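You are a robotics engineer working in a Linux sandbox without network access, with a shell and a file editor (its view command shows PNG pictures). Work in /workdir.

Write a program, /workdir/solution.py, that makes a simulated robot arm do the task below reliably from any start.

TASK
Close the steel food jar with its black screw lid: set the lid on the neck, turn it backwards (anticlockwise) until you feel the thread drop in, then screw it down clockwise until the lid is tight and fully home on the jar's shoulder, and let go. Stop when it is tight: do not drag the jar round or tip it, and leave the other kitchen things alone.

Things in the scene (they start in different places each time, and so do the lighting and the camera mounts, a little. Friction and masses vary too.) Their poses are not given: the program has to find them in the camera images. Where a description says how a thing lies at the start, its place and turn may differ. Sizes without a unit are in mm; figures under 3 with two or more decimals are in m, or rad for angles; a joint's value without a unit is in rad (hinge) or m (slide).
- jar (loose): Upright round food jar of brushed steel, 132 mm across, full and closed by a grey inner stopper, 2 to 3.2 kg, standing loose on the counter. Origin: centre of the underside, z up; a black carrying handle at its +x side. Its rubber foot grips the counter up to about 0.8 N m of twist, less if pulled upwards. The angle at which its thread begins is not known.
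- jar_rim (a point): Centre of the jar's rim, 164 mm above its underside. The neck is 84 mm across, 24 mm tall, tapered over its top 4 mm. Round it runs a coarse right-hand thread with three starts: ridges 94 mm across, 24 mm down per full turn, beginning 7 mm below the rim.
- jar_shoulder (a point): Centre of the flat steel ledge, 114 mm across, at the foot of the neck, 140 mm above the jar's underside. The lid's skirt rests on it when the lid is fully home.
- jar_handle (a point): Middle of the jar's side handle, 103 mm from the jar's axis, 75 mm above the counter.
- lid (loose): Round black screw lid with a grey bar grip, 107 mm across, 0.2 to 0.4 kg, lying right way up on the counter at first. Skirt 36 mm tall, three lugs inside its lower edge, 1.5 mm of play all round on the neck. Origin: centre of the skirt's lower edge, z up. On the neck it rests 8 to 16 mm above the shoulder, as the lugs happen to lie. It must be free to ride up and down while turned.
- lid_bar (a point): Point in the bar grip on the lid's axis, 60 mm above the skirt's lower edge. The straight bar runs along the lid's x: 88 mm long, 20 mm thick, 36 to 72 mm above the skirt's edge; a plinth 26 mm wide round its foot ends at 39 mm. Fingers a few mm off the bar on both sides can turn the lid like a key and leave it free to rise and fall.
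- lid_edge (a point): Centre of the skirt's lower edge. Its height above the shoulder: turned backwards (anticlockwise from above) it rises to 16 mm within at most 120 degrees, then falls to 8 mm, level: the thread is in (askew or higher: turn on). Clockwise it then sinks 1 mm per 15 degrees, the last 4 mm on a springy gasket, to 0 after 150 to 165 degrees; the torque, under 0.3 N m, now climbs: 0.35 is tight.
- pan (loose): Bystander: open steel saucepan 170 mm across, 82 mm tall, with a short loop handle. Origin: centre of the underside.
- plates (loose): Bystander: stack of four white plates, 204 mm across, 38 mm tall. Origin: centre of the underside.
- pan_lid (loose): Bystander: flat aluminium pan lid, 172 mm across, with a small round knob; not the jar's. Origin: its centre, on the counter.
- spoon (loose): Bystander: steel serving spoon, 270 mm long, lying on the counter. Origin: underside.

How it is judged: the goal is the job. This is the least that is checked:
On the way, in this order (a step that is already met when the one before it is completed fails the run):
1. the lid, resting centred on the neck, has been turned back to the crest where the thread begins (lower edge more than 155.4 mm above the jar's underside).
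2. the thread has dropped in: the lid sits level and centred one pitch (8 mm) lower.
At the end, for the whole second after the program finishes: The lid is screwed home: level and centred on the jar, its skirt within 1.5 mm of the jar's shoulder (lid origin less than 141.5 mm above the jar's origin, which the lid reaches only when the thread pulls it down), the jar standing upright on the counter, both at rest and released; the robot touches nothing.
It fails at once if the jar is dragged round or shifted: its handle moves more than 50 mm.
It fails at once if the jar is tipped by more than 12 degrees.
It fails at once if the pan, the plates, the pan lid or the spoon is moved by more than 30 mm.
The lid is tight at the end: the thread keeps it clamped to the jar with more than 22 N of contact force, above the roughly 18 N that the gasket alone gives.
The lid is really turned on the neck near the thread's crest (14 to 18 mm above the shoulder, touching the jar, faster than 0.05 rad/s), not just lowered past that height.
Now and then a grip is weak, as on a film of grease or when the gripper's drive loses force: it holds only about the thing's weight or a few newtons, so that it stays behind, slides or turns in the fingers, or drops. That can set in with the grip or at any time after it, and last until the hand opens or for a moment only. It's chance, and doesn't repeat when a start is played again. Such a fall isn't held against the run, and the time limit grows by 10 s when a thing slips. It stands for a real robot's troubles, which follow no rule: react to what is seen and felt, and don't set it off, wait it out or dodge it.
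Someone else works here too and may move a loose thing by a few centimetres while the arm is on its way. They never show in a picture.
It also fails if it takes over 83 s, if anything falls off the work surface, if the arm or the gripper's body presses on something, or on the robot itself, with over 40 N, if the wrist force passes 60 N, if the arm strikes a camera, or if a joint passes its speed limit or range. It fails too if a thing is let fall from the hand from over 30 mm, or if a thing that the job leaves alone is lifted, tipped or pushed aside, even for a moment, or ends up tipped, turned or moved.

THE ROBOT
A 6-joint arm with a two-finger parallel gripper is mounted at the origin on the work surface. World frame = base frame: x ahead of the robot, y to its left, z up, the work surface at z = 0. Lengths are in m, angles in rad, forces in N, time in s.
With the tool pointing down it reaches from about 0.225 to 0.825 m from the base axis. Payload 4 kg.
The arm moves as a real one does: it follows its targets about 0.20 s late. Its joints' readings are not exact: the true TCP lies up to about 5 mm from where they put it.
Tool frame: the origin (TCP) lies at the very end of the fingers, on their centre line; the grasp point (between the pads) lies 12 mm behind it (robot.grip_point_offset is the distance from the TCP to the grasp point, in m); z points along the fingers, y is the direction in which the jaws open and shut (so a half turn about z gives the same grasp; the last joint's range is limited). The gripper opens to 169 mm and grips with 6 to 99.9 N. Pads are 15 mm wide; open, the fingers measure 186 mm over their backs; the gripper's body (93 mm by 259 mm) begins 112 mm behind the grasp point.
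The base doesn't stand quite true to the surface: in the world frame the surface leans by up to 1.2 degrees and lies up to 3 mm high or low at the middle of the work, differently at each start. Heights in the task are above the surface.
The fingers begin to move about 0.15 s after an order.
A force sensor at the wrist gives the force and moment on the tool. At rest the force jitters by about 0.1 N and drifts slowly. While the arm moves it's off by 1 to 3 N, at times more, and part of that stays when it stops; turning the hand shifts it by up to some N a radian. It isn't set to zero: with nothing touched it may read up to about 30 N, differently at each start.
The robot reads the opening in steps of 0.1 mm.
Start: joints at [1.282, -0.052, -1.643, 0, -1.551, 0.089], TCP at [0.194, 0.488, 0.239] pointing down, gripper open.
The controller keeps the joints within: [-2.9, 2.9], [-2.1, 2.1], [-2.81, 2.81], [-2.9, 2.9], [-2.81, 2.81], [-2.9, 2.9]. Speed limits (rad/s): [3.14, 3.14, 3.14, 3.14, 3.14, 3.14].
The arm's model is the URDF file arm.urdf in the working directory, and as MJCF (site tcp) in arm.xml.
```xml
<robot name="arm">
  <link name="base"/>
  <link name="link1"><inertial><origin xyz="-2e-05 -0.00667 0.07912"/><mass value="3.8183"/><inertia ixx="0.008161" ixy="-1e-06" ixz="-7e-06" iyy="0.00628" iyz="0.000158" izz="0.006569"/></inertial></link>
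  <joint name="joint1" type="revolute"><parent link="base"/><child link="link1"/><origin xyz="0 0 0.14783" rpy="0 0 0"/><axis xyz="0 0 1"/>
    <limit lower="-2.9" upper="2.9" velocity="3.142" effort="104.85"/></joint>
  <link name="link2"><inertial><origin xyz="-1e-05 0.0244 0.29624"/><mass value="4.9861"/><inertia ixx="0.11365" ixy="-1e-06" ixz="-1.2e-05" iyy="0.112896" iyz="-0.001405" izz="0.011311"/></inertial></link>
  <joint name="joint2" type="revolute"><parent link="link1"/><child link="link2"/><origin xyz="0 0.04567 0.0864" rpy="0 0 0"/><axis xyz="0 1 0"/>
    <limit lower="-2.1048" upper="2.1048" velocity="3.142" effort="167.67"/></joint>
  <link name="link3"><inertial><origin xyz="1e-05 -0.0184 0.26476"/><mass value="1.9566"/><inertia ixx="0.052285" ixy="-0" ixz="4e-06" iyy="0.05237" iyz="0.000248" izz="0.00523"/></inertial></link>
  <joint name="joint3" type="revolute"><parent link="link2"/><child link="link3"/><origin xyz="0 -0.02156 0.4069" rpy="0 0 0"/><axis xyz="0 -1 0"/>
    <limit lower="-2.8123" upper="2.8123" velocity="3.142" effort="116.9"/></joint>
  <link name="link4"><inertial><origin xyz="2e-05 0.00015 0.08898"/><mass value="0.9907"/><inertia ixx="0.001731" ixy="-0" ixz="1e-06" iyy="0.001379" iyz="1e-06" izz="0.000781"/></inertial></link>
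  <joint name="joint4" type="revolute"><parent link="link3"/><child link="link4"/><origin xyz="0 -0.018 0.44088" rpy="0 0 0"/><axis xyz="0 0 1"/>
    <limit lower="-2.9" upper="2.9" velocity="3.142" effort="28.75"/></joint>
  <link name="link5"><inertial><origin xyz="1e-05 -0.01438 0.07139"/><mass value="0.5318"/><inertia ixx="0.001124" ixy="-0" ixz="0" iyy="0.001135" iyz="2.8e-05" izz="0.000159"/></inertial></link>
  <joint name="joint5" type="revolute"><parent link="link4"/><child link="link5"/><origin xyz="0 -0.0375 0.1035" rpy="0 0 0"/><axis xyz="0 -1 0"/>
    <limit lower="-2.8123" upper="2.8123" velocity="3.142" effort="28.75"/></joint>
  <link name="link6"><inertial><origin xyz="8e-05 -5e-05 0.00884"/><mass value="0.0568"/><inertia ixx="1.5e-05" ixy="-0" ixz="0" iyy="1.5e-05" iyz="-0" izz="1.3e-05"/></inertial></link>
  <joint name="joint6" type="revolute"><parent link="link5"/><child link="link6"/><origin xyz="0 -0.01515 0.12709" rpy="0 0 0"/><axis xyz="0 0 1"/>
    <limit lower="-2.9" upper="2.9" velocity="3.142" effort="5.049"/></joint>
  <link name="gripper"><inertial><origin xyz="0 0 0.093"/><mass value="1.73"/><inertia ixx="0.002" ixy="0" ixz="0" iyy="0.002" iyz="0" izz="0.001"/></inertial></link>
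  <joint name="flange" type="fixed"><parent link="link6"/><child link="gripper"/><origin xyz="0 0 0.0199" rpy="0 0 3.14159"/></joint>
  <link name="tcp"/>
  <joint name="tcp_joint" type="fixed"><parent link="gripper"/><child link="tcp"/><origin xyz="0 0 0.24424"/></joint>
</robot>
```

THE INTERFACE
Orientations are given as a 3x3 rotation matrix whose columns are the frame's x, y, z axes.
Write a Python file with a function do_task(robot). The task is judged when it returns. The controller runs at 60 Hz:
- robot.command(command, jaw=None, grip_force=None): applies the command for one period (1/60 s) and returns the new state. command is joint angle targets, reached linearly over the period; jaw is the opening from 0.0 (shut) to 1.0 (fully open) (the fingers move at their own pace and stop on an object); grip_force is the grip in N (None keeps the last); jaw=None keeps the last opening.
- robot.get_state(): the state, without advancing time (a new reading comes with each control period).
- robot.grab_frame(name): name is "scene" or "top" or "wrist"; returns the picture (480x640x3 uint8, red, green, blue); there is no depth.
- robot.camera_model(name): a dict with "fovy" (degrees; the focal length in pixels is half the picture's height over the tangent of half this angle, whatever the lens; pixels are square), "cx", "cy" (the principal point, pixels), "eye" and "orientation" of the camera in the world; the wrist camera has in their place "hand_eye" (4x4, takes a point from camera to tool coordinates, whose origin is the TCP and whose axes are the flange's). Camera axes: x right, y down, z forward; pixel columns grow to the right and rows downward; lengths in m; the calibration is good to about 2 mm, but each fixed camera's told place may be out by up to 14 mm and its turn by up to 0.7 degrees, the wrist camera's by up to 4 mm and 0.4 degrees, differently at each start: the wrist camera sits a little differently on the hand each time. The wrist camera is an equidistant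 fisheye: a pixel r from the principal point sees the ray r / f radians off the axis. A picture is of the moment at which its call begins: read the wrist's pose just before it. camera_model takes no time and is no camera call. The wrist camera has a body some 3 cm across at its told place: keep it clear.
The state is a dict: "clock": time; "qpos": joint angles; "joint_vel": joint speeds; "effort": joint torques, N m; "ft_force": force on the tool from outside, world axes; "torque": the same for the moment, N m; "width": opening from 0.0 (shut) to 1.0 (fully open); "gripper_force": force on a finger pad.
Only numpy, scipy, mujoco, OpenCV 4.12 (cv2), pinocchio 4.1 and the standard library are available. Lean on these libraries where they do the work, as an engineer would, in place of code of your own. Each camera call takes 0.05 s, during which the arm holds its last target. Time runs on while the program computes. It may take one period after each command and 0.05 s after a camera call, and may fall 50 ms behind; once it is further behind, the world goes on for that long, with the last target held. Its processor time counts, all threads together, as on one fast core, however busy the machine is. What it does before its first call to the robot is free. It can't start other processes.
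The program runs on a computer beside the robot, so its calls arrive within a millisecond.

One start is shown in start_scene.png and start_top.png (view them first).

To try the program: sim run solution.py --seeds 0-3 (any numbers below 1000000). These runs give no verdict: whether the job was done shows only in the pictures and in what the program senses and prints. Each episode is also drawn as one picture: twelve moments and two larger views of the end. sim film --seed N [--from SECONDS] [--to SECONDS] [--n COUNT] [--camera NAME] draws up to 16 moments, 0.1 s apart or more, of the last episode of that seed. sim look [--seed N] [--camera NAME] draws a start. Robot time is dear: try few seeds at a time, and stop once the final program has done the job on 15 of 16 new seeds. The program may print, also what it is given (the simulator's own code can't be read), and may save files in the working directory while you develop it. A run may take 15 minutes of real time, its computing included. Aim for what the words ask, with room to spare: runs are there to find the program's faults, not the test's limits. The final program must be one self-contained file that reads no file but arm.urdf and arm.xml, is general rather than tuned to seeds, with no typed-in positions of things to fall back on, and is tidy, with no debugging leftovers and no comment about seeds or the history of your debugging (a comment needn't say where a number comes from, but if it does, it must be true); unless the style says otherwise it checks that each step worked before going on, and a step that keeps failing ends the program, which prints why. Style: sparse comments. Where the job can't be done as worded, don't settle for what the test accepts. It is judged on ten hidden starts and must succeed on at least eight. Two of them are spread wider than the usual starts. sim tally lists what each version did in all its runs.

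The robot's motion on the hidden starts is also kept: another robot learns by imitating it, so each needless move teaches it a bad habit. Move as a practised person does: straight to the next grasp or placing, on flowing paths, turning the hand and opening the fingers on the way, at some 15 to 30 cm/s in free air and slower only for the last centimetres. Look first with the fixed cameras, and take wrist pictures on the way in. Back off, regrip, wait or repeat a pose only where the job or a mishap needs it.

View /workdir/start_scene.png

View /workdir/start_top.png

```bash
cd /workdir; ls -la; cat arm.xml; sim --help; nproc
```

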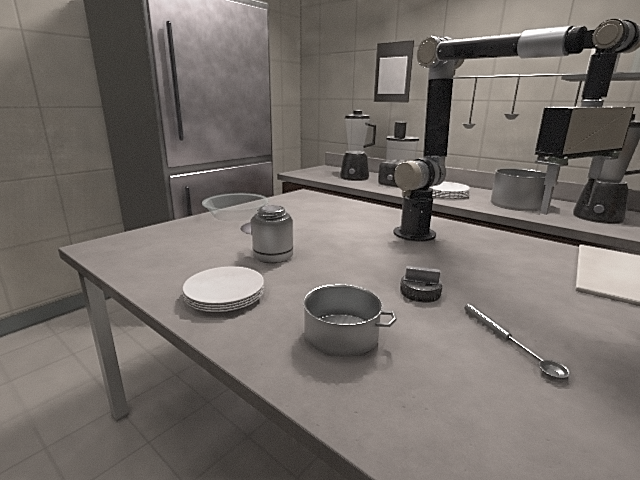

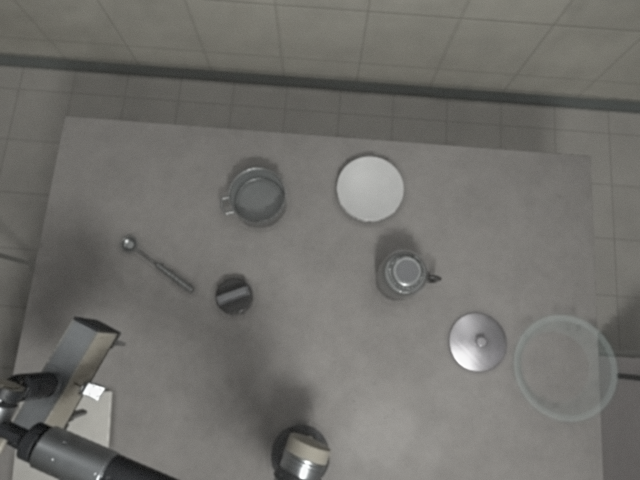

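```text
total 776
drwxr-xr-x  3 agent agent   4096 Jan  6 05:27 .
drwxr-xr-x 23 root  root    4096 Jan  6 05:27 ..
-rw-r--r--  1 agent agent   3042 Jan  1  1970 arm.urdf
-rw-r--r--  1 agent agent   2086 Jan  1  1970 arm.xml
drwxr-xr-x  2 agent agent   4096 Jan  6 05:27 pics
-rw-r--r--  1 agent agent 426878 Jan  1  1970 start_scene.png
-rw-r--r--  1 agent agent 340086 Jan  1  1970 start_top.png
<mujoco model="arm">
  <compiler angle="radian" eulerseq="XYZ"/>
  <worldbody>
    <body name="link1" pos="0 0 0.14783" euler="0 0 0">
      <joint name="joint1" axis="0 0 1" range="-2.9 2.9" armature="0.595"/>
      <inertial pos="-2e-05 -0.00667 0.07912" mass="3.8183" fullinertia="0.008161 0.00628 0.006569 -1e-06 -7e-06 0.000158"/>
      <body name="link2" pos="0 0.04567 0.0864" euler="0 0 0">
        <joint name="joint2" axis="0 1 0" range="-2.1048 2.1048" armature="1.03"/>
        <inertial pos="-1e-05 0.0244 0.29624" mass="4.9861" fullinertia="0.11365 0.112896 0.011311 -1e-06 -1.2e-05 -0.001405"/>
        <body name="link3" pos="0 -0.02156 0.4069" euler="0 0 0">
          <joint name="joint3" axis="0 -1 0" range="-2.8123 2.8123" armature="0.488"/>
          <inertial pos="1e-05 -0.0184 0.26476" mass="1.9566" fullinertia="0.052285 0.05237 0.00523 -0 4e-06 0.000248"/>
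          <body name="link4" pos="0 -0.018 0.44088" euler="0 0 0">
            <joint name="joint4" axis="0 0 1" range="-2.9 2.9" armature="0.0502"/>
            <inertial pos="2e-05 0.00015 0.08898" mass="0.9907" fullinertia="0.001731 0.001379 0.000781 -0 1e-06 1e-06"/>
            <body name="link5" pos="0 -0.0375 0.1035" euler="0 0 0">
              <joint name="joint5" axis="0 -1 0" range="-2.8123 2.8123" armature="0.0492"/>
              <inertial pos="1e-05 -0.01438 0.07139" mass="0.5318" fullinertia="0.001124 0.001135 0.000159 -0 0 2.8e-05"/>
              <body name="link6" pos="0 -0.01515 0.12709" euler="0 0 0">
                <joint name="joint6" axis="0 0 1" range="-2.9 2.9" armature="0.00808"/>
                <inertial pos="8e-05 -5e-05 0.00884" mass="0.0568" fullinertia="1.5e-05 1.5e-05 1.3e-05 -0 0 -0"/>
                <body name="gripper" pos="0 0 0.0199" euler="0 0 3.14159">
                  <inertial pos="0 0 0.093" mass="1.73" diaginertia="0.002 0.002 0.001"/>
                  <site name="tcp" pos="0 0 0.24424"/>
                </body>
              </body>
            </body>
          </body>
        </body>
      </body>
    </body>
  </worldbody>
</mujoco>usage: sim [-h] {run,look,film,tally} ...

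positional arguments:
  {run,look,film,tally}

options:
  -h, --help            show this help message and exit
4
```

```bash
cd /workdir; for c in run look film tally; do sim $c --help; done; for s in 1 2 3 4 5 6; do sim look --seed $s --camera top; done; ls pics; python -c "import cv2,scipy,mujoco;print(scipy.__version__,mujoco.__version__)"
```

```text
usage: sim run [-h] [--seeds SEEDS] [--film] program

positional arguments:
  program

options:
  -h, --help     show this help message and exit
  --seeds SEEDS
  --film
usage: sim look [-h] [--seed SEED] [--camera CAMERA]

options:
  -h, --help       show this help message and exit
  --seed SEED
  --camera CAMERA
usage: sim film [-h] [--seed SEED] [--from START] [--to STOP] [--n N]
                [--camera CAMERA]

options:
  -h, --help       show this help message and exit
  --seed SEED
  --from START
  --to STOP
  --n N
  --camera CAMERA
usage: sim tally [-h] [program]

positional arguments:
  program

options:
  -h, --help  show this help message and exit
picture: /workdir/pics/look_1.png
picture: /workdir/pics/look_2.png
picture: /workdir/pics/look_3.png
picture: /workdir/pics/look_4.png
picture: /workdir/pics/look_5.png
picture: /workdir/pics/look_6.png
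look_1.png
look_2.png
look_3.png
look_4.png
look_5.png
look_6.png
1.16.1 3.10.0
```

```bash
cd /workdir; python -c "
import cv2,numpy as np
I=[cv2.imread(f'pics/look_{i}.png') for i in range(1,7)];print(I[0].shape)
cv2.imwrite('m.png',np.vstack([np.hstack(I[:3]),np.hstack(I[3:])]))"
```

View /workdir/m.png

```text
(480, 640, 3)
```

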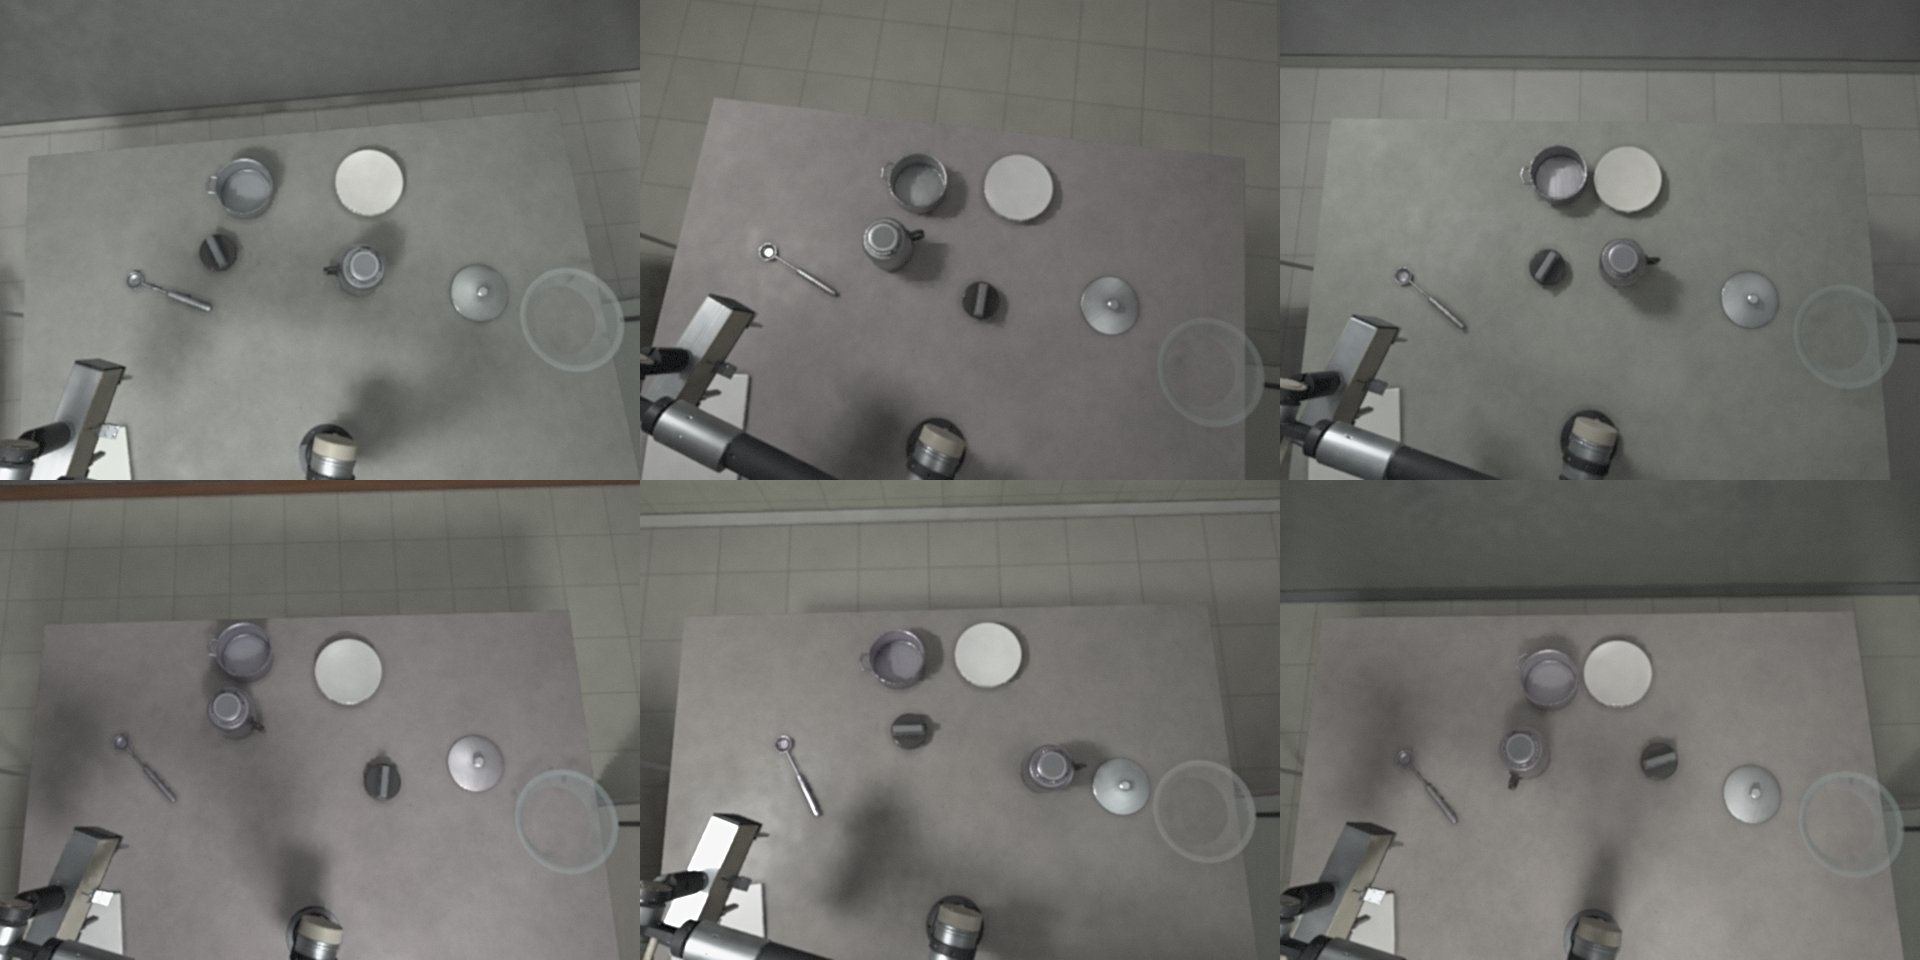

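```bash
cd /workdir; mkdir -p data; cat > p0.py <<'E'
import numpy as np, pickle, glob
def do_task(robot):
    d={}
    d['s']=robot.get_state()
    for n in ('top','scene','wrist'):
        d[n]=robot.grab_frame(n); d[n+'_m']=robot.camera_model(n)
    print(d['s'], [d[n+'_m'] for n in ('top','scene','wrist')], [a for a in dir(robot) if a[0]!='_'])
    import hashlib
    pickle.dump(d,open('data/s_%s.pkl'%hashlib.md5(str(d['top_m']).encode()).hexdigest()[:6],'wb'))
E
time sim run p0.py --seeds 0-0; ls data pics
```

```text
seed 0: ran (1.45 s)
  peaks (forces smoothed over 0.04 s; joint_speed as a share of its limit): {'wrist_N': 0.06, 'joint_speed': 0.0}
  printed:
    {'clock': 0.0, 'qpos': array([ 1.28325493, -0.05253515, -1.64324117,  0.00353571, -1.54920322,
            0.08863643]), 'joint_vel': array([ 0.00079727, -0.00055382, -0.0008054 , -0.00027165, -0.00059868,
           -0.00016127]), 'effort': array([  0.21966596, -24.98751535,  26.61972848,  -1.33578583,
            -0.04745097,   0.09825131]), 'ft_force': array([  3.76047564,   7.2684096 , -12.17718676]), 'torque': array([ 0.17519668, -0.22463677, -0.07938476]), 'gripper_force': 0.0, 'width': 0.9998225691980127} [{'fovy': 52.52375164197228, 'cx': 316.61346608297345, 'cy': 239.69062690536944, 'eye': array([ 0.297053  , -0.03043427,  1.46109568]), 'orientation': array([[ 0.01491278, -0.97859776,  0.20524142],
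           [-0.99985516, -0.01291095,  0.01108938],
           [-0.00820218, -0.20537707, -0.97864855]])}, {'fovy': 65.55496952789312, 'cx': 317.7634939859813, 'cy': 238.28327828106606, 'eye': array([1.28912148, 0.56628696, 0.51905771]), 'orientation': array([[-0.63634682,  0.2937179 , -0.71329693],
           [ 0.77105581,  0.26992805, -0.57672505],
           [ 0.02314438, -0.9169889 , -0.39824075]])}, {'fovy': 65.70646984690485, 'cx': 322.2448341007277, 'cy': 239.56826921884564, 'hand_eye': array([[ 5.63902592e-04, -9.80380313e-01, -1.97114493e-01,
             6.72053040e-02],
           [ 9.99999531e-01,  7.08009462e-04, -6.60612053e-04,
             1.06962075e-02],
           [ 7.87209978e-04, -1.97114029e-01,  9.80380253e-01,
            -2.24761792e-01],
           [ 0.00000000e+00,  0.00000000e+00,  0.00000000e+00,
             1.00000000e+00]])}] ['Unreachable', 'camera_model', 'command', 'get_state', 'grab_frame', 'grip_point_offset']
1 run
data:
s_b224a7.pkl

pics:
look_1.png
look_2.png
look_3.png
look_4.png
look_5.png
look_6.png

real	0m2.687s
user	0m0.016s
sys	0m0.012s
```

```bash
cd /workdir; rm data/*; sed -i '/print(/d' p0.py; sim run p0.py --seeds 0-19 | tail -2; i=0; for f in $(ls -tr data); do mv data/$f data/s$i.pkl; i=$((i+1)); done; python -c "
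import cv2,numpy as np,pickle
D=[pickle.load(open(f'data/s{i}.pkl','rb')) for i in range(20)]
for d in D: print(d['top_m']['eye'].round(2),round(d['top_m']['fovy'],1),d['scene_m']['eye'].round(2),round(d['scene_m']['fovy'],1),d['wrist_m']['hand_eye'][:3,3].round(3),round(d['wrist_m']['fovy'],1))
I=[d['top'][60:400,100:540,::-1] for d in D]
cv2.imwrite('m.png',np.vstack([np.hstack(I[i*5:i*5+5]) for i in range(4)]))
I=[d['scene'][:,:,::-1] for d in D[:5]]+[D[0]['wrist'][:,:,::-1]]
cv2.imwrite('m2.png',np.vstack([np.hstack(I[:3]),np.hstack(I[3:])]))"
```

View /workdir/m.png

View /workdir/m2.png

```text
  peaks (forces smoothed over 0.04 s; joint_speed as a share of its limit): {'wrist_N': 0.02, 'joint_speed': 0.0}
20 run
[ 0.3  -0.03  1.46] 52.5 [1.29 0.57 0.52] 65.6 [ 0.067  0.011 -0.225] 65.7
[ 0.29 -0.04  1.44] 52.5 [1.26 0.6  0.51] 65.6 [ 0.067  0.011 -0.225] 65.7
[ 0.29 -0.03  1.47] 52.5 [1.27 0.6  0.51] 65.6 [ 0.067  0.011 -0.225] 65.7
[0.31 0.01 1.44] 52.5 [1.28 0.6  0.49] 65.6 [ 0.067  0.011 -0.225] 65.7
[ 0.32 -0.02  1.46] 52.5 [1.31 0.6  0.49] 65.6 [ 0.067  0.011 -0.225] 65.7
[ 0.29 -0.04  1.46] 52.5 [1.31 0.59 0.51] 65.6 [ 0.067  0.011 -0.225] 65.7
[ 0.3  -0.01  1.44] 52.5 [1.3  0.6  0.51] 65.6 [ 0.067  0.011 -0.225] 65.7
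[ 0.26 -0.04  1.44] 52.5 [1.26 0.58 0.5 ] 65.6 [ 0.067  0.011 -0.225] 65.7
[ 0.3  -0.    1.48] 52.5 [1.3  0.62 0.49] 65.6 [ 0.067  0.011 -0.225] 65.7
[ 0.31 -0.04  1.46] 52.5 [1.31 0.59 0.48] 65.6 [ 0.067  0.011 -0.225] 65.7
[ 0.33 -0.    1.46] 52.5 [1.26 0.6  0.5 ] 65.6 [ 0.067  0.011 -0.225] 65.7
[ 0.29 -0.    1.47] 52.5 [1.27 0.59 0.51] 65.6 [ 0.067  0.011 -0.225] 65.7
[0.28 0.01 1.44] 52.5 [1.29 0.61 0.49] 65.6 [ 0.067  0.011 -0.225] 65.7
[ 0.33 -0.01  1.47] 52.5 [1.26 0.61 0.48] 65.6 [ 0.067  0.011 -0.225] 65.7
[0.3  0.02 1.44] 52.5 [1.26 0.62 0.52] 65.6 [ 0.067  0.011 -0.225] 65.7
[ 0.32 -0.05  1.46] 52.5 [1.27 0.58 0.48] 65.6 [ 0.067  0.011 -0.225] 65.7
[ 0.28 -0.    1.44] 52.5 [1.28 0.62 0.48] 65.6 [ 0.067  0.011 -0.225] 65.7
[ 0.28 -0.01  1.46] 52.5 [1.27 0.6  0.5 ] 65.6 [ 0.067  0.011 -0.225] 65.7
[ 0.3  -0.01  1.45] 52.5 [1.29 0.59 0.52] 65.6 [ 0.067  0.011 -0.225] 65.7
[ 0.3  -0.02  1.45] 52.5 [1.29 0.59 0.51] 65.6 [ 0.067  0.011 -0.225] 65.7
```

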